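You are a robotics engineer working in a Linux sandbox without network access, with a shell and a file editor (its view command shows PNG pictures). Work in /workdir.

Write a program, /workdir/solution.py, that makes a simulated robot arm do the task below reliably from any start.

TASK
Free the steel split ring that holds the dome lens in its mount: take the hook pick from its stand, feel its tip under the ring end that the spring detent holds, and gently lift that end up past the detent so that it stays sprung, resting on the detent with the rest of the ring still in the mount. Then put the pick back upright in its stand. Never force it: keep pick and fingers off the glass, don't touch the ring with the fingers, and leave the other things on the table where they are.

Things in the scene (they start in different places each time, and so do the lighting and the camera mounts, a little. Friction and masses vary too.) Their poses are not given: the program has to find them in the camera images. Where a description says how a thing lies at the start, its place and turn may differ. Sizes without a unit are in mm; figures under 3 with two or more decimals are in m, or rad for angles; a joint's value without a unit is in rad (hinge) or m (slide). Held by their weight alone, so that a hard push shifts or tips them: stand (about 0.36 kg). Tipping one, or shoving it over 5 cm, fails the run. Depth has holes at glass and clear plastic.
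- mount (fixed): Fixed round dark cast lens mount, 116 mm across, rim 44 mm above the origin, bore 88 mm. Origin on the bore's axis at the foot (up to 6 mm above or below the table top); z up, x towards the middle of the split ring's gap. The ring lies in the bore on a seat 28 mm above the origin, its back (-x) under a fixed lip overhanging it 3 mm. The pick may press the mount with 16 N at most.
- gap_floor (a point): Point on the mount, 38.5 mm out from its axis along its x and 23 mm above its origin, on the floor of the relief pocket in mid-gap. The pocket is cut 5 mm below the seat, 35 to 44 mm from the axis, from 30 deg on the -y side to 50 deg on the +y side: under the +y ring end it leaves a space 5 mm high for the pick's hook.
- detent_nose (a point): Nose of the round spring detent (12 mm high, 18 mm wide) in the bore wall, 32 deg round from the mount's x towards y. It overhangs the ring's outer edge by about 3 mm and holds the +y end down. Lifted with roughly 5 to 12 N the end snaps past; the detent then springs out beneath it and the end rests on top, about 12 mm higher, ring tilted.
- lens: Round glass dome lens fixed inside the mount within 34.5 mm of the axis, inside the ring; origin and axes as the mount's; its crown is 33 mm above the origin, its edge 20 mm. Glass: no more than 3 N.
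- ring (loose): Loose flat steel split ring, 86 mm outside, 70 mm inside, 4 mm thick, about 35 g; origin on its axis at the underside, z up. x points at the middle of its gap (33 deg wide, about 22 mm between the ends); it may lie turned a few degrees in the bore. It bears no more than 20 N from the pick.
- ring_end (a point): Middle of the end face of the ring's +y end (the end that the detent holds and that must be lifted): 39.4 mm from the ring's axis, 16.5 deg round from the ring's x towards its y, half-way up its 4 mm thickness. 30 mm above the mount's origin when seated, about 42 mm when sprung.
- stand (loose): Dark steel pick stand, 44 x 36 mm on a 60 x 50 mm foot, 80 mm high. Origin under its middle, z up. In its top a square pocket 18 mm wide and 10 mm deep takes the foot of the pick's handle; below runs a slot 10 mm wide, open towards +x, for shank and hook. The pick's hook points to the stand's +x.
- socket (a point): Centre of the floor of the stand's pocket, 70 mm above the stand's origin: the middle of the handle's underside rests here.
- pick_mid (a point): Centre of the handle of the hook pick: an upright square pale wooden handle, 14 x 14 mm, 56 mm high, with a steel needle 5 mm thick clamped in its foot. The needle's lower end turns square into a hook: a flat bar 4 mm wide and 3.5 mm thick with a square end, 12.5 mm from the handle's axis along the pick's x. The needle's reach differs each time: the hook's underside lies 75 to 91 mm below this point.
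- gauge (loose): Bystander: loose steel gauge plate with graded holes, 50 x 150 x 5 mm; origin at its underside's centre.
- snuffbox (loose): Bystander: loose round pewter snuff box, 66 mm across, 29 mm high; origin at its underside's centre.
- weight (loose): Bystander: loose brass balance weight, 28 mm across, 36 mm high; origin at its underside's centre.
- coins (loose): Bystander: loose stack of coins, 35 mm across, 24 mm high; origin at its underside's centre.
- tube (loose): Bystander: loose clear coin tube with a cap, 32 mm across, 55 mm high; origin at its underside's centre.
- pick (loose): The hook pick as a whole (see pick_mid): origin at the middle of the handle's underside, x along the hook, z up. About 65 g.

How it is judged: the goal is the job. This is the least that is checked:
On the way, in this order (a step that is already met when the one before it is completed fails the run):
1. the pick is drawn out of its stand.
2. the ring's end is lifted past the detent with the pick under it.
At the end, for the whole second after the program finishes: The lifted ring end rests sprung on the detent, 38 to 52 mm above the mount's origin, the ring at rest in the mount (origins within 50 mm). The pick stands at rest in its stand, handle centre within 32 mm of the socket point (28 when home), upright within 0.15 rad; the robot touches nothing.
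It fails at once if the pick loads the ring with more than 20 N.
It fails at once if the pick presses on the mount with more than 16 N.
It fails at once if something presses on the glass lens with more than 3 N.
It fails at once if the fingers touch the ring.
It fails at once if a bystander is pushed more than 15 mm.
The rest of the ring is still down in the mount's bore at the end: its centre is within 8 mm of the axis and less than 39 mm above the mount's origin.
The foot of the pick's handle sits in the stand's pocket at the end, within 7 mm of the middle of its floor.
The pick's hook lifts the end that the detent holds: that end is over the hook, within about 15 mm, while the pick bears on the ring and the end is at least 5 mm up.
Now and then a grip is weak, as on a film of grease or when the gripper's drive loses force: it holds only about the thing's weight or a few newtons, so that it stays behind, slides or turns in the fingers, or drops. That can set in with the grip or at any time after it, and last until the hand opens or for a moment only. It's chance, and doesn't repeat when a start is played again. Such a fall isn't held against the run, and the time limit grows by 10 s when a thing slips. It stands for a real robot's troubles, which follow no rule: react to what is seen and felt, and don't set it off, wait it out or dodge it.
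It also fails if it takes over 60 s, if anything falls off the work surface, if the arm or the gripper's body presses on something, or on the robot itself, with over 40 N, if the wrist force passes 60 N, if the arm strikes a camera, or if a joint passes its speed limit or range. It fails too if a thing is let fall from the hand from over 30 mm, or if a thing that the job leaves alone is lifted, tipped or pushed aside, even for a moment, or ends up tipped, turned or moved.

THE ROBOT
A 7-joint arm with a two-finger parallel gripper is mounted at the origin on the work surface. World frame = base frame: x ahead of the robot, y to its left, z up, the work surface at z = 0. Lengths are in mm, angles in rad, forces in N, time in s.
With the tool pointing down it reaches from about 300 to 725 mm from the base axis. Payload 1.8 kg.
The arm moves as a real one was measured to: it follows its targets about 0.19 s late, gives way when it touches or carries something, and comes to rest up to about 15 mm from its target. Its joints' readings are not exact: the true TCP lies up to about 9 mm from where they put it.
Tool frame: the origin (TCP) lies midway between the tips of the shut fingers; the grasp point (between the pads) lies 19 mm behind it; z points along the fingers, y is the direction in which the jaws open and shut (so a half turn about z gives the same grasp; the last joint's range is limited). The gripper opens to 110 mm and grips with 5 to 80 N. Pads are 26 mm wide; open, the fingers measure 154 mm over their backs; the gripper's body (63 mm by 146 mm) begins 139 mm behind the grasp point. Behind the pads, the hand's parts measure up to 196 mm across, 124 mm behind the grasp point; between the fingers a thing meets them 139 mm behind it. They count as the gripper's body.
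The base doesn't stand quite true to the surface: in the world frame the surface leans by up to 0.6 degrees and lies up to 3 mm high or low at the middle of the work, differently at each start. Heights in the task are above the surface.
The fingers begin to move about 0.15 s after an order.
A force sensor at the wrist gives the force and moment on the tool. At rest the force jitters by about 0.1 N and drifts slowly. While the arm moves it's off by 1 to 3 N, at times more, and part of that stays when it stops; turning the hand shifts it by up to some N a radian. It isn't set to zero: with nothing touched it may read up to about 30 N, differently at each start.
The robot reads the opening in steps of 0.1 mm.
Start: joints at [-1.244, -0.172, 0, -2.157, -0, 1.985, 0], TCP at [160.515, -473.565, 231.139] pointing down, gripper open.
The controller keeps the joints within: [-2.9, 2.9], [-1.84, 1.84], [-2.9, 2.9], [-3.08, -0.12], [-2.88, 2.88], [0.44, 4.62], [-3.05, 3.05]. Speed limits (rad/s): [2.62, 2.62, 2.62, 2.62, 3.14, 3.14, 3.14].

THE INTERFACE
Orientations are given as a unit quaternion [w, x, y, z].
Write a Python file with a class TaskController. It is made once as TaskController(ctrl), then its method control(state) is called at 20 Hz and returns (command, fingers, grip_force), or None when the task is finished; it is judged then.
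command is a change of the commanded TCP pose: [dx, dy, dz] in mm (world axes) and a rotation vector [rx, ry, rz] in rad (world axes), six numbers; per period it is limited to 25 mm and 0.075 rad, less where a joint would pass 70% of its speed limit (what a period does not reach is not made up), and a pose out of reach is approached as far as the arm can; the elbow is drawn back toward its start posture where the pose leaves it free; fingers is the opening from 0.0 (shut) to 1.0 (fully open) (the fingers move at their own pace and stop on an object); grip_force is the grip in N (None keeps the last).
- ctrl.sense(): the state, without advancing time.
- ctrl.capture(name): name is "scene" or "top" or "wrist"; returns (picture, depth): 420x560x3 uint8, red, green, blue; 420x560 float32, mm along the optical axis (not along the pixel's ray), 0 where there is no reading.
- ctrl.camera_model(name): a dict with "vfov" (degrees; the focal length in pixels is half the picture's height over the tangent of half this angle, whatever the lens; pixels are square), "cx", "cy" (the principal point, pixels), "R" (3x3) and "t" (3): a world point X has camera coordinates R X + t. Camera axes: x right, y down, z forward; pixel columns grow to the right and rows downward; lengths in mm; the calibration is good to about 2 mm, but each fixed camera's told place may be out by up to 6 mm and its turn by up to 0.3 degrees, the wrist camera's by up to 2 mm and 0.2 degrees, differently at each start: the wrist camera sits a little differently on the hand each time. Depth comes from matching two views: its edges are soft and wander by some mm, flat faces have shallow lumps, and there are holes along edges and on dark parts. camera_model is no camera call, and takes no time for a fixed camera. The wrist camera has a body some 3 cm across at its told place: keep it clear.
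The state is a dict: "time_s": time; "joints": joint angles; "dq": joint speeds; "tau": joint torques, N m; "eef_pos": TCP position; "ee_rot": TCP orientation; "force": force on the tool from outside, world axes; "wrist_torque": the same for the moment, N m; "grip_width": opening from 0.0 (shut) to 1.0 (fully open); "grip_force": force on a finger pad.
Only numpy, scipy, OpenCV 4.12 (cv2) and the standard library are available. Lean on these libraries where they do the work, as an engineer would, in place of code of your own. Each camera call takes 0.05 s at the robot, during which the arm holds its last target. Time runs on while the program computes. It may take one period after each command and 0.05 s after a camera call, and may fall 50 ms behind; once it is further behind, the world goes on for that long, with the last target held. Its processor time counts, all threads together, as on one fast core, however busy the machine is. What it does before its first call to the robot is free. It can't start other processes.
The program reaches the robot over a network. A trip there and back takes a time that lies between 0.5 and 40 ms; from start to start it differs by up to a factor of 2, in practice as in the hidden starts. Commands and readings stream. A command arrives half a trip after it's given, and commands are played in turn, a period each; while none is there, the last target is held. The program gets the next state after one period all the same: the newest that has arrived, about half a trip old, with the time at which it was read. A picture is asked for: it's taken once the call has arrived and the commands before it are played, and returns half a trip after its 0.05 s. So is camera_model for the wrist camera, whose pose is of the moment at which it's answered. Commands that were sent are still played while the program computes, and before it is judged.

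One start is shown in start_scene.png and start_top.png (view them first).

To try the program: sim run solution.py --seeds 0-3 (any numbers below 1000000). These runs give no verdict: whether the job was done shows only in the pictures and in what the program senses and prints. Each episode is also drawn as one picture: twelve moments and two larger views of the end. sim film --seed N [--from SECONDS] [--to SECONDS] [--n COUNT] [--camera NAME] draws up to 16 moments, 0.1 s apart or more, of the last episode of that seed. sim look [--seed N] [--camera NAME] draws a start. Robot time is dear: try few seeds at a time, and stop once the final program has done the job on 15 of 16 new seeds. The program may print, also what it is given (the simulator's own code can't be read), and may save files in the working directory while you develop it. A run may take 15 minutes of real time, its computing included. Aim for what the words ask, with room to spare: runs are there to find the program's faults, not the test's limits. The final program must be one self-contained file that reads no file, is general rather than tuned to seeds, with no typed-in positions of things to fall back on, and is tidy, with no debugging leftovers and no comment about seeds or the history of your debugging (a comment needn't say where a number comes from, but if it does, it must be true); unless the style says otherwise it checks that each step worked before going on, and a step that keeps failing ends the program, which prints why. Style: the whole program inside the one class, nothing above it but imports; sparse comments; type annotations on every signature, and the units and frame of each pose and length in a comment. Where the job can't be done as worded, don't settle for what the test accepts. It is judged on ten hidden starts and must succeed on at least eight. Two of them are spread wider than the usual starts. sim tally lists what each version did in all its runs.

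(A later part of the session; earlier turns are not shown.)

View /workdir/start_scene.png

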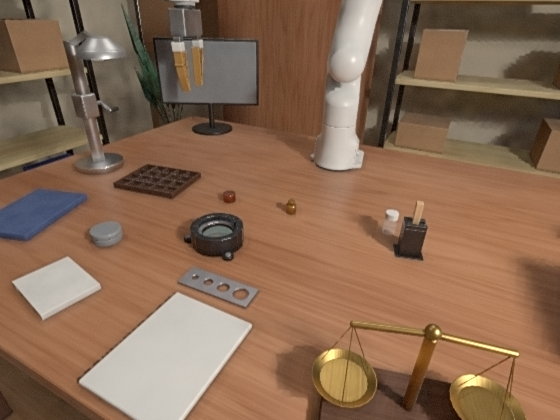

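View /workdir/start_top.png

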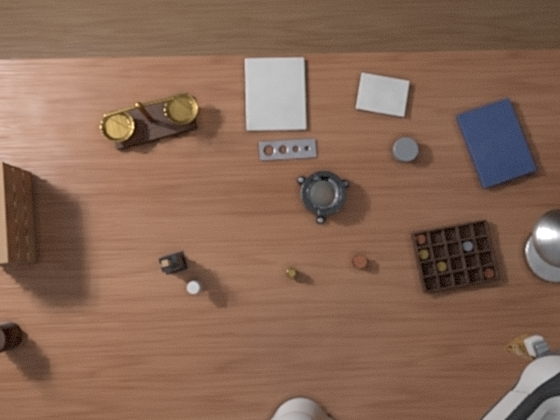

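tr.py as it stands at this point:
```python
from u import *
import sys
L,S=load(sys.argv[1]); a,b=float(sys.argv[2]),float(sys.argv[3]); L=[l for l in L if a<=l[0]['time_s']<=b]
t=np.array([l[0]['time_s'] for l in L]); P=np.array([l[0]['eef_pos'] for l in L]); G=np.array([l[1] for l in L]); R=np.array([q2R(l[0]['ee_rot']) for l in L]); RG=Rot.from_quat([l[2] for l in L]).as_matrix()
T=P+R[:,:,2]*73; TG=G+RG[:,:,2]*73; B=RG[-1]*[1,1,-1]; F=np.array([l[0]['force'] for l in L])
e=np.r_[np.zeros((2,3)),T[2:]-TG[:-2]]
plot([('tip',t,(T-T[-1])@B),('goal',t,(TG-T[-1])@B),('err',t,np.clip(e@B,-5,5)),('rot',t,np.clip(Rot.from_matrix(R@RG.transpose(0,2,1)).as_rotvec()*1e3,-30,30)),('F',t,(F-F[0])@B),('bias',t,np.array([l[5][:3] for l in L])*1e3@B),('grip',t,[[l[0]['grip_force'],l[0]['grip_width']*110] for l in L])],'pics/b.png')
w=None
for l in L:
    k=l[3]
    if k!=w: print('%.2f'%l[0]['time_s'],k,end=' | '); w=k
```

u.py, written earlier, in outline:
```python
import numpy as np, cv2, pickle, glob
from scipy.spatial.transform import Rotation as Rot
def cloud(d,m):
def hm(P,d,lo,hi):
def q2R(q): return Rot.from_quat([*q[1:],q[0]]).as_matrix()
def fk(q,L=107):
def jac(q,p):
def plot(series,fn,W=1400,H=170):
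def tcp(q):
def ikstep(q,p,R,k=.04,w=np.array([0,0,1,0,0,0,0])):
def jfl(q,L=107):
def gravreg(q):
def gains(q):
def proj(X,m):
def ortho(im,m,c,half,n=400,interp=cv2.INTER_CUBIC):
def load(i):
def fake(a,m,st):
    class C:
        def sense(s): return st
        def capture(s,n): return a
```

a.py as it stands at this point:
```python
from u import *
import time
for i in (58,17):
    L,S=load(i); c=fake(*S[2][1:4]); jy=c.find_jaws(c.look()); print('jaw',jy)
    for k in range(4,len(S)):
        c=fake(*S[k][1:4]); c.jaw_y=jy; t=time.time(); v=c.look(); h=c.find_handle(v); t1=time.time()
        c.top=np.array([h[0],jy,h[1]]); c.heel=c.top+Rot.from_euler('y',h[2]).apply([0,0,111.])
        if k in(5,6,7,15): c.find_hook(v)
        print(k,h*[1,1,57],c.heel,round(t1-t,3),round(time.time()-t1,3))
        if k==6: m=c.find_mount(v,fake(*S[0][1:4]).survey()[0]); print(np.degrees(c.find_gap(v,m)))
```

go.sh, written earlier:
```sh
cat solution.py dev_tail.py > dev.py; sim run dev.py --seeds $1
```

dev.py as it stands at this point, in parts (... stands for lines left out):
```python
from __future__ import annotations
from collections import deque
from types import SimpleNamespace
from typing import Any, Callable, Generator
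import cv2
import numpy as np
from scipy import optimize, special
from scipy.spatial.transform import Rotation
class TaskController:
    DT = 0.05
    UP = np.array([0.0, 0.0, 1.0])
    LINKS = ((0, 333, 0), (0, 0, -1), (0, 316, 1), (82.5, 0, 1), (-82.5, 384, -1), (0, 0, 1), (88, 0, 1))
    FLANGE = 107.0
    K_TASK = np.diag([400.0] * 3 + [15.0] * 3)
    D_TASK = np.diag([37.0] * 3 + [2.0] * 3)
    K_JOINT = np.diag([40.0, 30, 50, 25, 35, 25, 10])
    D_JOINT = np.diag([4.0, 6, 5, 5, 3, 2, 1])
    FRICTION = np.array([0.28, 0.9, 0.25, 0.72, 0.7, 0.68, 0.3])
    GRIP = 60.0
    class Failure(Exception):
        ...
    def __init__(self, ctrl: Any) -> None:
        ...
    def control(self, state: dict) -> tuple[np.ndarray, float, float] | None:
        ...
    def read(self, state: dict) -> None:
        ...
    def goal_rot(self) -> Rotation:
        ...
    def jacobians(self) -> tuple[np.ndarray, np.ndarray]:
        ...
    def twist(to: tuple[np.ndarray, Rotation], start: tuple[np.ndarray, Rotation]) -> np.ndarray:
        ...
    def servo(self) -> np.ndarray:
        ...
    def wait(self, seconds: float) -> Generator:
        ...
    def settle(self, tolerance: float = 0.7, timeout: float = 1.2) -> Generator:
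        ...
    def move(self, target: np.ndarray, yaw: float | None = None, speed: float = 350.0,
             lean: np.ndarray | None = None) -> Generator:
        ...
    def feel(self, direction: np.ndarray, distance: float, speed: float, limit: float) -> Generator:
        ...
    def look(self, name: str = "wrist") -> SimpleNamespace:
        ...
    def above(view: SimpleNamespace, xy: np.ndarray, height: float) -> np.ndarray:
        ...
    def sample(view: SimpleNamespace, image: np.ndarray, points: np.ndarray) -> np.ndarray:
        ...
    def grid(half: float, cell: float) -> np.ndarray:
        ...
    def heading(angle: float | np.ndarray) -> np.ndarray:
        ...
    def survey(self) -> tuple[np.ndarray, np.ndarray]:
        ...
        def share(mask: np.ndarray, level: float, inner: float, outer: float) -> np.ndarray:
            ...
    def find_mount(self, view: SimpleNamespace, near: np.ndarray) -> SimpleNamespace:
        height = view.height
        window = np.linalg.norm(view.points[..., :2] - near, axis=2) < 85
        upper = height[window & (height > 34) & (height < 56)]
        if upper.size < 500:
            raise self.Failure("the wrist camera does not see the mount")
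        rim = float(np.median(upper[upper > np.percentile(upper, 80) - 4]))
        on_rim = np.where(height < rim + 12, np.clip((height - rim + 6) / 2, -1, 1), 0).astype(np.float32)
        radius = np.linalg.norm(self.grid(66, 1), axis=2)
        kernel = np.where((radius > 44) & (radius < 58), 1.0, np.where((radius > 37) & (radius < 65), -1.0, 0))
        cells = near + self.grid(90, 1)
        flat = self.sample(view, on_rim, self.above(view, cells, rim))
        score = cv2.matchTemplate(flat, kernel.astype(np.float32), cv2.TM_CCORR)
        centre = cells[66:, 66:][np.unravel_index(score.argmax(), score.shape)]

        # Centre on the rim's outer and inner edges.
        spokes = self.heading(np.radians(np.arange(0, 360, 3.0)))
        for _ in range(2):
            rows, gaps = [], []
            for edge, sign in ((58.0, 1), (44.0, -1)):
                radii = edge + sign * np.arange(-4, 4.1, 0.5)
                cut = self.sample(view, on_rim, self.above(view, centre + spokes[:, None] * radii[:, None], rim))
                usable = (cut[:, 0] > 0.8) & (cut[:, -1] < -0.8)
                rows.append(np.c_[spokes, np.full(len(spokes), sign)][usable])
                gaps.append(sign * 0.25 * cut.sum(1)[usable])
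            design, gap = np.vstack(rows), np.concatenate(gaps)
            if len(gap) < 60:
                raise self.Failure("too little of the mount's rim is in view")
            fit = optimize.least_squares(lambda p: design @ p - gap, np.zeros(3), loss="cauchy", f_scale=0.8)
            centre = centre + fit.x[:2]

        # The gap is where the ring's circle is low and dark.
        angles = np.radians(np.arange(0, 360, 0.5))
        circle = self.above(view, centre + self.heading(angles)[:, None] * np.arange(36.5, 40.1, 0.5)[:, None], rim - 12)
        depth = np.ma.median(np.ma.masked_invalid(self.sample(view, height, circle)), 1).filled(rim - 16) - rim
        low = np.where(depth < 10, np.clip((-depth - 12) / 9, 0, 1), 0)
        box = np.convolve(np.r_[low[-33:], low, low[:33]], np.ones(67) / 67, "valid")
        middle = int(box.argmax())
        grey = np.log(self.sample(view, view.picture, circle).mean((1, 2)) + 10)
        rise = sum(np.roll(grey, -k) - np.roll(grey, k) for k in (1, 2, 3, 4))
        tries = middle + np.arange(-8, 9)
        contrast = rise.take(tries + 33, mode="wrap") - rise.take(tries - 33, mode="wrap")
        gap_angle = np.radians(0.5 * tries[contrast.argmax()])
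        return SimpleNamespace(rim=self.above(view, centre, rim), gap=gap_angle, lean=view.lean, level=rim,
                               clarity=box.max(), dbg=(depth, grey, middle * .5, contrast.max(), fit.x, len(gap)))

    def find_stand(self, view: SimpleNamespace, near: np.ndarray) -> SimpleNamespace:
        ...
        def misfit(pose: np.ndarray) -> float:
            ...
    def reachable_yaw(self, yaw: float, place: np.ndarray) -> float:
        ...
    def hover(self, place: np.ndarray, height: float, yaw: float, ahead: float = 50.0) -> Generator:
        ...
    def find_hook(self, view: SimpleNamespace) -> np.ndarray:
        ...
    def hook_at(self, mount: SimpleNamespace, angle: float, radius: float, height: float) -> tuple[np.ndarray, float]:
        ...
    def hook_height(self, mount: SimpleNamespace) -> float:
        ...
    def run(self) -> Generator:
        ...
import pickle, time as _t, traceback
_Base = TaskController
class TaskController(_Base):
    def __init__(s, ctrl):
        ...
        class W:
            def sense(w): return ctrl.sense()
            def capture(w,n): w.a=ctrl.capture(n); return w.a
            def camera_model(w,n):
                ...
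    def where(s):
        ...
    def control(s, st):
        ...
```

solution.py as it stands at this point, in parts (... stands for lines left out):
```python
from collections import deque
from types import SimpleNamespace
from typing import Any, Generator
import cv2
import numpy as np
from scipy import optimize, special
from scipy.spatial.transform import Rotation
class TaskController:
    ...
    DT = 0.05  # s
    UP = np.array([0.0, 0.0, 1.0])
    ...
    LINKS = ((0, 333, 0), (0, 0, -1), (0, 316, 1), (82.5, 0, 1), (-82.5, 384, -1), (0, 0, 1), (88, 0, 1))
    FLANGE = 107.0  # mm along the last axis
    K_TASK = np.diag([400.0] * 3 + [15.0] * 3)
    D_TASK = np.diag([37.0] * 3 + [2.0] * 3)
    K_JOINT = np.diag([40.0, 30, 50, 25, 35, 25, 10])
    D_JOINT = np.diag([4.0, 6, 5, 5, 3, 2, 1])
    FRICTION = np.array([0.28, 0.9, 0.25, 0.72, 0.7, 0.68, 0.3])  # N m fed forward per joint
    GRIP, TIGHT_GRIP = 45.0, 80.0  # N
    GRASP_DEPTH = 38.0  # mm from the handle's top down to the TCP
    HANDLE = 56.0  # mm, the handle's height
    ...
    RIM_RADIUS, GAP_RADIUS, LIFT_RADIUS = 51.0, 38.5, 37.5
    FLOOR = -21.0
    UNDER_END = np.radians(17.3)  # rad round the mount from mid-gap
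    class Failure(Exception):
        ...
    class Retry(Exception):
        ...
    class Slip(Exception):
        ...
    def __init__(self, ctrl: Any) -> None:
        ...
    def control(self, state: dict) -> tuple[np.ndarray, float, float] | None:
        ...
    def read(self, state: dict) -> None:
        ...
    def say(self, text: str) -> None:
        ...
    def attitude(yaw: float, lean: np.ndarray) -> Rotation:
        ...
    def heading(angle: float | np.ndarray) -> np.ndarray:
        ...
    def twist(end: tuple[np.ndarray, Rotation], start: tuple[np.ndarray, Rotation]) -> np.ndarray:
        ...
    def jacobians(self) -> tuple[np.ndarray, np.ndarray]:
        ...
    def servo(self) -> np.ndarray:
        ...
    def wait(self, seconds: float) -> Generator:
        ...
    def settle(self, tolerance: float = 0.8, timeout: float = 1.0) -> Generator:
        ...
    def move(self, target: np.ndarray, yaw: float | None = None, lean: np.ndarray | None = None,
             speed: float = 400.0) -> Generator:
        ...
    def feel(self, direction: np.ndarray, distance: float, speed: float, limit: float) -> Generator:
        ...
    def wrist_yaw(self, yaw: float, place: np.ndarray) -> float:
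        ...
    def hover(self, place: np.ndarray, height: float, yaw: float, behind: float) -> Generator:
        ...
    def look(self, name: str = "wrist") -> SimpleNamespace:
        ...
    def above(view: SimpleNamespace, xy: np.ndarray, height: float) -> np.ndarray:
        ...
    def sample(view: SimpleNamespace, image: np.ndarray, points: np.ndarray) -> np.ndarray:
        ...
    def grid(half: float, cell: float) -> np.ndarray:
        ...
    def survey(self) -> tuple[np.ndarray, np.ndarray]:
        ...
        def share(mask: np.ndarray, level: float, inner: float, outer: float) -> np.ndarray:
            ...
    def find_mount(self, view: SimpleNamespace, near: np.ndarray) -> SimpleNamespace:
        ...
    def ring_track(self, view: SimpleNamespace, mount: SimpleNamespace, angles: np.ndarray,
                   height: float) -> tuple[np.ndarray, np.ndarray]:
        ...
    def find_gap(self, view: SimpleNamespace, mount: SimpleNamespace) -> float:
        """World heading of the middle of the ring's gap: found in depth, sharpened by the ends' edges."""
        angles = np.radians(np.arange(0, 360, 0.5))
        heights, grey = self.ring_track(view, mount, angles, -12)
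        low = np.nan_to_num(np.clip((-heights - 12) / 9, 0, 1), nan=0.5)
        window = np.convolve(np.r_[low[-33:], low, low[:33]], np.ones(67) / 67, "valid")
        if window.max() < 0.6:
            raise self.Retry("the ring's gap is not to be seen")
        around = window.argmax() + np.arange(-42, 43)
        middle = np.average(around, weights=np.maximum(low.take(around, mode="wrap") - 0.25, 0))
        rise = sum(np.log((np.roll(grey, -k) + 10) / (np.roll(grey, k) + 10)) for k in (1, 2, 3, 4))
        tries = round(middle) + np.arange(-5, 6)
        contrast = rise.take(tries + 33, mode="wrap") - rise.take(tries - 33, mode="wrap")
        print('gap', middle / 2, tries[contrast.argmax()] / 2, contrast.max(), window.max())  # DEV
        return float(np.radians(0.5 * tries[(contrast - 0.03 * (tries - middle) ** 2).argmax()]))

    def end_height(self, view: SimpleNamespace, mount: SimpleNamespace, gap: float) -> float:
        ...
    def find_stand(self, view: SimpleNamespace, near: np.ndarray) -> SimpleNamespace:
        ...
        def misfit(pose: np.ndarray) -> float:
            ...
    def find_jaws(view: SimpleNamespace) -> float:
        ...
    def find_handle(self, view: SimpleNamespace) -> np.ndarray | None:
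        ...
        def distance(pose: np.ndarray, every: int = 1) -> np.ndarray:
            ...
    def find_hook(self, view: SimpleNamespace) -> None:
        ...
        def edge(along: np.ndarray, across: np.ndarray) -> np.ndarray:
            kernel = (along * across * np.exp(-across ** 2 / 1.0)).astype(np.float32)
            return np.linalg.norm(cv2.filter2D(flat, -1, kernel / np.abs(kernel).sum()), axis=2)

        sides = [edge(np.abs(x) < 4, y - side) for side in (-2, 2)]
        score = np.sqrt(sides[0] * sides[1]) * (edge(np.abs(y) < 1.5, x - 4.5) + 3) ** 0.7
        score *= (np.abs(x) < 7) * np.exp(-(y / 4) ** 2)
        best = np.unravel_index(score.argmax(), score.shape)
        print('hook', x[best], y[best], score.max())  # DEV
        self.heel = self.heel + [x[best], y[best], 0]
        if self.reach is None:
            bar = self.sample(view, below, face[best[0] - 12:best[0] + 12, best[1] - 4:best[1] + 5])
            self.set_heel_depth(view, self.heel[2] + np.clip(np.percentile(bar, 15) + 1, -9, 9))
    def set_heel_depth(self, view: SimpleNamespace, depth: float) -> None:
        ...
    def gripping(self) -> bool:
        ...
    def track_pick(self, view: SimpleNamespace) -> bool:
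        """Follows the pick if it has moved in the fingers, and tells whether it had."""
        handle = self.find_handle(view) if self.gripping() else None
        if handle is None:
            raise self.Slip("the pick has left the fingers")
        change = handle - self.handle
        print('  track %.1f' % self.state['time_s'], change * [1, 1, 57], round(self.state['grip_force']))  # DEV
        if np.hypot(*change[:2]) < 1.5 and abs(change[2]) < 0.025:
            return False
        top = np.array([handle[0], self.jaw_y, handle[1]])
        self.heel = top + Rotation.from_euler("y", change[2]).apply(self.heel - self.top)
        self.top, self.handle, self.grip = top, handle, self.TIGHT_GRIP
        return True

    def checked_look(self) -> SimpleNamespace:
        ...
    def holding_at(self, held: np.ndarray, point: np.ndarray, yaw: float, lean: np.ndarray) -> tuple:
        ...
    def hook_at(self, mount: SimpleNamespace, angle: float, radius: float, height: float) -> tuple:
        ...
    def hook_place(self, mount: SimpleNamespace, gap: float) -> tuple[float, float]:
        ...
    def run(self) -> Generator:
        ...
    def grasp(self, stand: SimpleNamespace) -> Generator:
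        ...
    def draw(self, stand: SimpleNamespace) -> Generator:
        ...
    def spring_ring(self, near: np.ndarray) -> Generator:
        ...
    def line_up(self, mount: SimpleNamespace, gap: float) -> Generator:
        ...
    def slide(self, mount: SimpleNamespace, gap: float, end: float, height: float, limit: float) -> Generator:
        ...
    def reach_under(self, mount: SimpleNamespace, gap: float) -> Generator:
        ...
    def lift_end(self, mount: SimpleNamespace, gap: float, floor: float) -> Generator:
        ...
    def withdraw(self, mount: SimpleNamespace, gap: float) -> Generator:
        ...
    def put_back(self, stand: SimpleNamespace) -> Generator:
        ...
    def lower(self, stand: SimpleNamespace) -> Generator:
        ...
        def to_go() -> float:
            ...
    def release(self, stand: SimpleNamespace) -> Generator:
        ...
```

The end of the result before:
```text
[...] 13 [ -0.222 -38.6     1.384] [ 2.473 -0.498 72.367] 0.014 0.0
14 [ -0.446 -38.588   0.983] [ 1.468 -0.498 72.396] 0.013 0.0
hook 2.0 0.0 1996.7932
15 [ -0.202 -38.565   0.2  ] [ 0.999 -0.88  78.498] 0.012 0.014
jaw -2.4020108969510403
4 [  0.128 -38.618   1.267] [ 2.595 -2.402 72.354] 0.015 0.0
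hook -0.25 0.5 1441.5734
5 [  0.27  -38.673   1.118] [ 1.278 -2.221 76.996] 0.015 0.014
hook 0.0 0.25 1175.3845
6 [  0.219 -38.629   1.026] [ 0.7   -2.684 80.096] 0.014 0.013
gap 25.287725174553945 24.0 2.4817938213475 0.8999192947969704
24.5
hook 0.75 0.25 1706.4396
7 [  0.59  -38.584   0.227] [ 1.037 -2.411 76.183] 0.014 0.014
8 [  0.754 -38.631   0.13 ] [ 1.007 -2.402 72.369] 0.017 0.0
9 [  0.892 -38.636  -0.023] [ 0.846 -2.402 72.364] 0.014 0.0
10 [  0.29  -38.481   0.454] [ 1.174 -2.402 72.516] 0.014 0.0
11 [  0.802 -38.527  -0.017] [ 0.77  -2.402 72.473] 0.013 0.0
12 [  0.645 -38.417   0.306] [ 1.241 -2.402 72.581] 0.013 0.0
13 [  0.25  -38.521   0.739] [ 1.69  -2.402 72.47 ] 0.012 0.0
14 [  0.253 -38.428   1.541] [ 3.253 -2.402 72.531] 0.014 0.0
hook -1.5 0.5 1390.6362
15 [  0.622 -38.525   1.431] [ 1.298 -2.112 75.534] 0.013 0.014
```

```bash
cd /workdir; python3 - <<'E'
s=open('/workdir/solution.py').read()
for x,y in [('''        if np.hypot(*change[:2]) < 1.5 and abs(change[2]) < 0.025:
            return False
''','''        if abs(change[2]) < 0.05:
            if abs(change[0]) < 2 and abs(change[1]) < 1.2:
                return False
            change[2], handle[2] = 0.0, self.handle[2]
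'''),('np.percentile(bar, 15) + 1,','np.percentile(bar, 15) - 2,'),('np.arange(-5, 6)','np.arange(-8, 9)'),('0.03 * (tries','0.02 * (tries')]:
    assert x in s; s=s.replace(x,y)
open('/workdir/solution.py','w').write(s)
E
sh go.sh 2-5
```

```text
seed 2: stopped at 0.06 s: the program stopped with an error, or used up its computing time (0.06 s)
  peaks (forces smoothed over 0.04 s; joint_speed as a share of its limit): {'wrist_N': 0.04, 'joint_speed': 0.0}
  printed:
    Traceback (most recent call last):
      File "/workdir/dev.py", line 711, in control
        s.log.append((st,s.goal.copy(),s.goal_rot().as_quat(),s.where(),s.sent[0].copy(),s.bias.copy(),s.push.copy()))
                                       ^^^^^^^^^^
    AttributeError: 'TaskController' object has no attribute 'goal_rot'
seed 3: stopped at 0.06 s: the program stopped with an error, or used up its computing time (0.06 s)
  peaks (forces smoothed over 0.04 s; joint_speed as a share of its limit): {'wrist_N': 0.03, 'joint_speed': 0.0}
  printed:
    Traceback (most recent call last):
      File "/workdir/dev.py", line 711, in control
        s.log.append((st,s.goal.copy(),s.goal_rot().as_quat(),s.where(),s.sent[0].copy(),s.bias.copy(),s.push.copy()))
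                                       ^^^^^^^^^^
    AttributeError: 'TaskController' object has no attribute 'goal_rot'
seed 4: stopped at 0.06 s: the program stopped with an error, or used up its computing time (0.06 s)
  peaks (forces smoothed over 0.04 s; joint_speed as a share of its limit): {'wrist_N': 0.04, 'joint_speed': 0.0}
  printed:
    Traceback (most recent call last):
      File "/workdir/dev.py", line 711, in control
        s.log.append((st,s.goal.copy(),s.goal_rot().as_quat(),s.where(),s.sent[0].copy(),s.bias.copy(),s.push.copy()))
                                       ^^^^^^^^^^
    AttributeError: 'TaskController' object has no attribute 'goal_rot'
seed 5: stopped at 0.06 s: the program stopped with an error, or used up its computing time (0.06 s)
  peaks (forces smoothed over 0.04 s; joint_speed as a share of its limit): {'wrist_N': 0.08, 'joint_speed': 0.0}
  printed:
    Traceback (most recent call last):
      File "/workdir/dev.py", line 711, in control
        s.log.append((st,s.goal.copy(),s.goal_rot().as_quat(),s.where(),s.sent[0].copy(),s.bias.copy(),s.push.copy()))
                                       ^^^^^^^^^^
    AttributeError: 'TaskController' object has no attribute 'goal_rot'
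4 run
```

```bash
cd /workdir; sed -i 's/s.goal_rot()/s.attitude(s.yaw,s.lean)/' dev_tail.py; sh go.sh 2-3
```

```text
seed 2: ran (42.02 s, 0.26 s of it while the program computed)
  peaks (forces smoothed over 0.04 s; joint_speed as a share of its limit): {'wrist_N': 7.82, 'joint_speed': 0.43}
  printed:
    grasp -0.5603451527438494 [ -1.36 -38.3    0.01] [437.38 107.7   82.64] 63.82140816565079 [ 0.19  1.36 45.78]
      track 8.2 [ 0.15 -0.01 -0.73] 45
      track 9.6 [ 0.03  0.04 -0.01] 45
      track 11.7 [ 0.45  0.16 -0.6 ] 45
    gap 336.38828703624506 335.5 6.538175297805694 0.824822474870318
    hook -0.5 0.0 989.25037
      track 14.9 [ 0.39  0.2  -0.92] 45
    touch 0.09605019081005974 [-0.53 -0.57 72.78] [ 627.72 -108.78   50.01]
      track 18.3 [ 0.37  0.09 -0.92] 45
    floor -20.801884694035326
      track 20.0 [0.01 0.21 0.37] 45
    top 4.309725264275044 16.09510741589303
      track 22.3 [ 0.47  0.2  -1.03] 45
      track 24.4 [ 0.47  0.25 -0.66] 45
      track 25.6 [ 0.31  0.16 -0.33] 45
    end -0.010250091552734375
      track 28.3 [ 0.44  0.08 -0.79] 45
    hook 0.5 0.0 445.25406
      track 31.9 [ 0.13 -0.06 -0.08] 45
    seat 10.82232203934533
    31.9 s: the pick did not go into its pocket
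      track 34.2 [ 0.71  0.08 -1.44] 45
    hook 0.0 0.0 655.5087
      track 39.1 [-0.06 -0.    0.01] 45
    seat 0.7645095571799416
    released [439.18 108.13  81.85] [-1.13 -1.95 45.6 ]
    40.7 s: done: the ring is sprung and the pick is home
    id 4
seed 3: ran (7.14 s, 0.07 s of it while the program computed)
  peaks (forces smoothed over 0.04 s; joint_speed as a share of its limit): {'wrist_N': 2.49, 'joint_speed': 0.23}
  printed:
    5.8 s: stopped: the wrist camera does not see the stand
    id 53
seed 2 drawn, picture: /workdir/pics/film_17_2.png
seed 3 drawn, picture: /workdir/pics/film_17_3.png
2 run
```

```bash
cd /workdir; python3 tr.py 4 17 41; cat > a.py <<'E'
from u import *
L,S=load(53); ims=[]
print(fake(*S[0][1:4]).survey())
for s in S[1:]:
    c=fake(*s[1:4]); v=c.look(); print(v.plane,v.tcp); ims.append(np.hstack([s[1][0][...,::-1],hm(np.dstack([v.height]*3),s[1][1],-10,140)]))
    try: print(c.find_stand(v,np.array([409,-122])))
    except Exception as e: print(e)
cv2.imwrite('pics/a.png',np.vstack(ims))
E
python3 a.py
```

View /workdir/pics/a.png

View /workdir/pics/b.png

```text
17.02 run:487/spring_ring:540/reach_under:594/feel:187 | 18.12 run:487/spring_ring:540/reach_under:595/wait:148 | 18.27 run:487/spring_ring:540/reach_under:602/slide:584 | 19.94 run:487/spring_ring:541/lift_end:617 | 21.26 run:487/spring_ring:541/lift_end:621/wait:148 | 21.56 run:487/spring_ring:541/lift_end:622/feel:187 | 22.26 run:487/spring_ring:545/withdraw:636/move:177 | 22.78 run:487/spring_ring:545/withdraw:637/slide:584 | 24.33 run:487/spring_ring:545/withdraw:640/feel:187 | 25.56 run:490/put_back:655/move:177 | 26.38 run:490/put_back:656/hover:205/move:177 | 27.88 run:490/put_back:656/hover:206/settle:159 | 28.23 run:490/put_back:661/move:177 | 29.30 run:490/put_back:662/settle:159 | 29.90 run:490/put_back:663/lower:673/feel:187 | 31.75 run:490/put_back:663/lower:675/wait:148 | 31.85 run:490/put_back:655/move:177 | 33.08 run:490/put_back:656/hover:205/move:177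 | 34.02 run:490/put_back:656/hover:206/settle:159 | 34.17 run:490/put_back:661/move:177 | 35.32 run:490/put_back:662/settle:159 | 36.32 run:490/put_back:663/lower:673/feel:187 | 38.37 run:490/put_back:663/lower:674/feel:187 | 38.92 run:490/put_back:663/lower:675/wait:148 | 39.02 run:490/put_back:664/release:682/wait:148 | 39.49 run:490/put_back:664/release:684/move:177 | 40.49 run:490/put_back:664/release:685/wait:148 | 40.64  | (array([400., 200.]), array([249.75, 711.75]))
[ 0.037  0.007 -9.782] [290.538 678.17  173.814]
the wrist camera does not see the stand
/workdir/u.py:10: RuntimeWarning: invalid value encountered in cast
  h=np.clip((P[...,2]-lo)/(hi-lo),0,1); im=cv2.applyColorMap((h*255).astype('u1'),cv2.COLORMAP_TURBO); im[d==0]=0; return im
```

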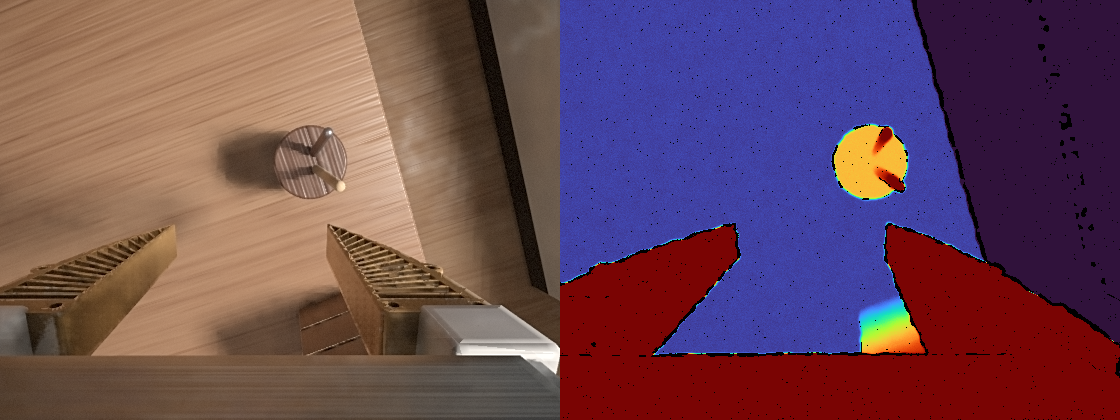

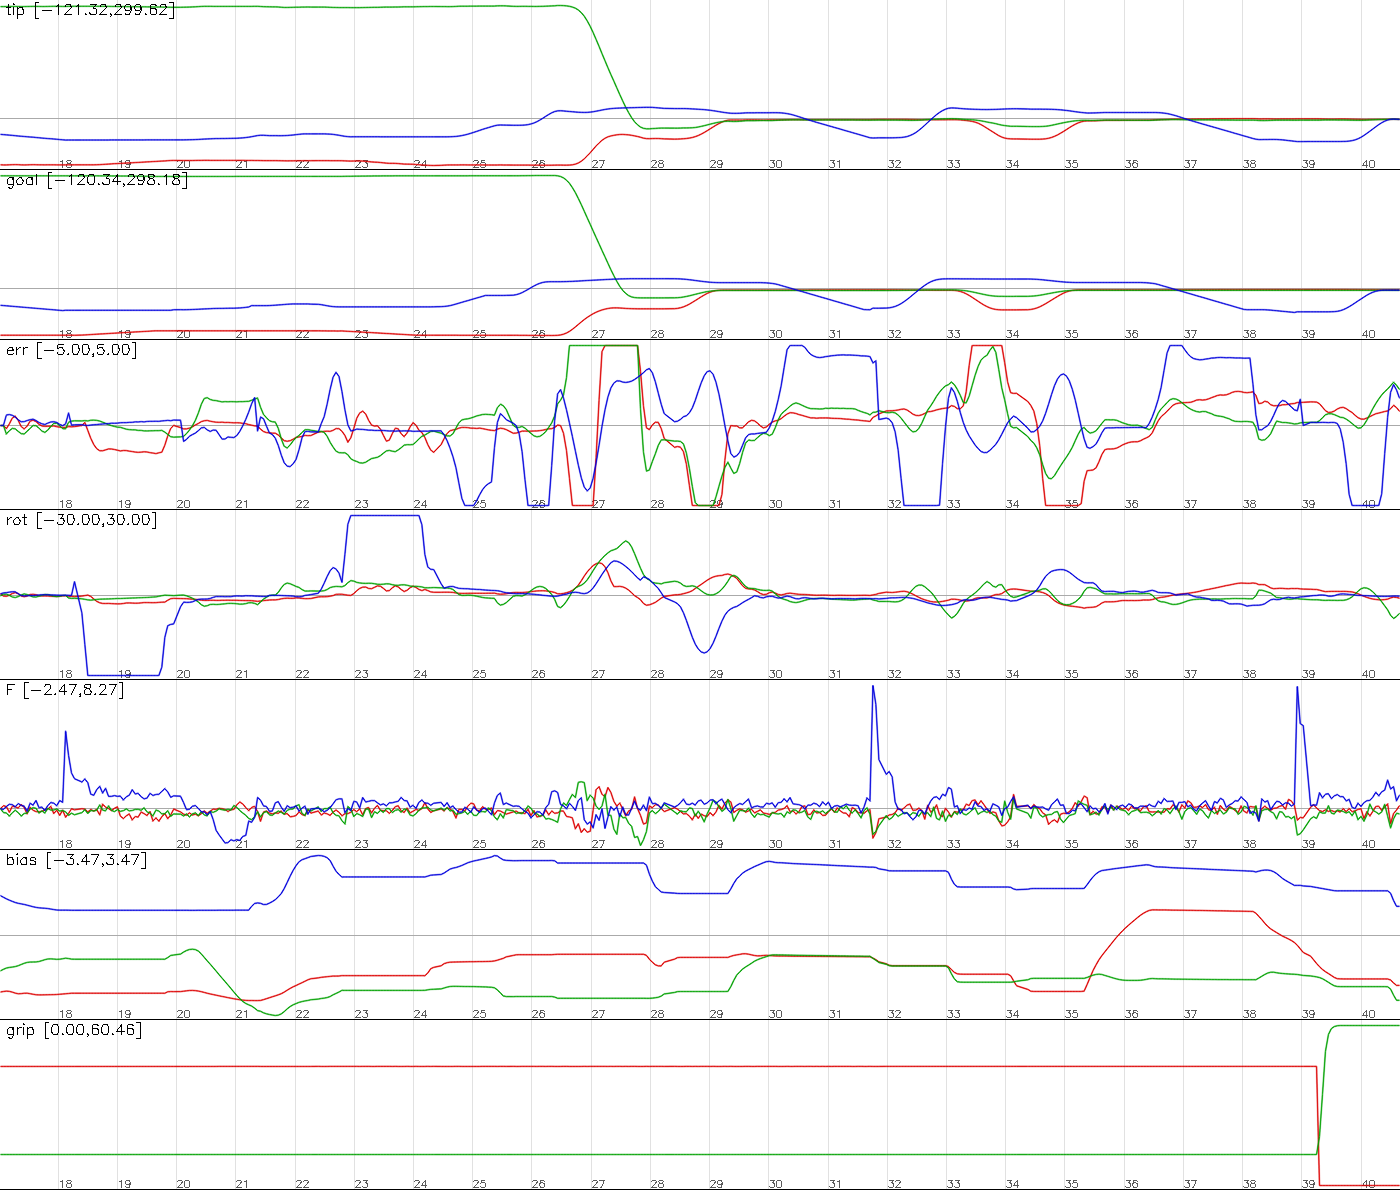

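```bash
cd /workdir; cat > a.py <<'E'
from u import *
import sys
L,S=load(sys.argv[1]); ims=[]; near=fake(*S[0][1:4]).survey()[1]
for k,s in enumerate(S[1:]):
    c=fake(*s[1:4]); v=c.look()
    if np.linalg.norm(v.tcp[:2]-near)>70: continue
    try: r=c.find_stand(v,near); print(k+1,'%.1f'%s[3]['time_s'],v.tcp,r.top,'%.1f'%np.degrees(r.yaw),None if r.handle is None else r.handle-r.top,np.degrees(r.lean),c.state['joints'][2].round(2))
    except Exception as e: print(e); continue
    half=36;n=360
    a=ortho(s[1][0][...,::-1].copy(),s[2],r.top,half,n); b=ortho(hm(np.dstack([np.nan_to_num(v.height)]*3),s[1][1],50,140),s[2],r.top,half,n,0)
    for poly in([[22,18],[-22,18],[-22,-18],[22,-18],[22,-5],[9,-5],[9,-9],[-9,-9],[-9,9],[9,9],[9,5],[22,5]],):
        p=np.array(poly)@np.array([c.heading(r.yaw),c.heading(r.yaw+np.pi/2)]); px=((half-p[:,::-1])*(n-1)/2/half*16).astype('i4')
        for im in(a,b): cv2.polylines(im,[px],True,(0,255,255),1,cv2.LINE_AA,4)
    cv2.putText(a,'%.1f'%s[3]['time_s'],(3,14),0,.5,0); ims.append(np.vstack([a,b]))
ims=ims[:10]
while len(ims)%5: ims.append(ims[0]*0)
cv2.imwrite('pics/a.png',np.vstack([np.hstack(ims[i:i+5]) for i in range(0,len(ims),5)]))
E
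cp a.py st.py; python3 st.py 4
```

View /workdir/pics/a.png

```text
1 3.4 [430.471  55.916 174.387] [437.017 104.215  81.607] 64.9 [-0.438  1.622 45.698] [-0.745 -0.901  0.   ] 0.26
2 4.8 [437.466 105.25  142.133] [437.382 107.699  82.642] 63.8 [ 0.189  1.362 45.778] [-0.608 -1.038  0.   ] 0.3
3 7.4 [439.547 108.771  90.754] [437.776 110.025  82.611] 66.0 None [-0.391 -1.035  0.   ] 0.14
4 8.2 [438.363 108.829 114.635] [437.355 108.978  82.236] 64.8 None [-0.444 -1.002  0.   ] 0.11
5 9.6 [436.527 109.508 189.678] [438.543 106.271  82.119] 63.6 None [-0.636 -1.035  0.   ] 0.07
13 28.3 [397.978  69.9   177.724] [437.783 105.255  81.995] 66.6 None [-0.702 -0.959  0.   ] 0.12
14 31.9 [439.332 106.445 100.521] [437.989 109.403  82.661] 65.6 None [-0.403 -1.073  0.   ] 0.06
15 34.2 [401.95   68.21  177.092] [438.332 105.605  82.344] 65.2 None [-0.669 -1.032  0.   ] -0.01
16 39.1 [439.783 107.376  90.804] [438.161 109.549  82.752] 66.9 None [-0.384 -1.083  0.   ] 0.03
17 40.7 [439.172 106.644 148.053] [439.183 108.126  81.847] -14.1 [-1.128 -1.95  45.601] [-0.562 -0.941  0.   ] 0.02
```

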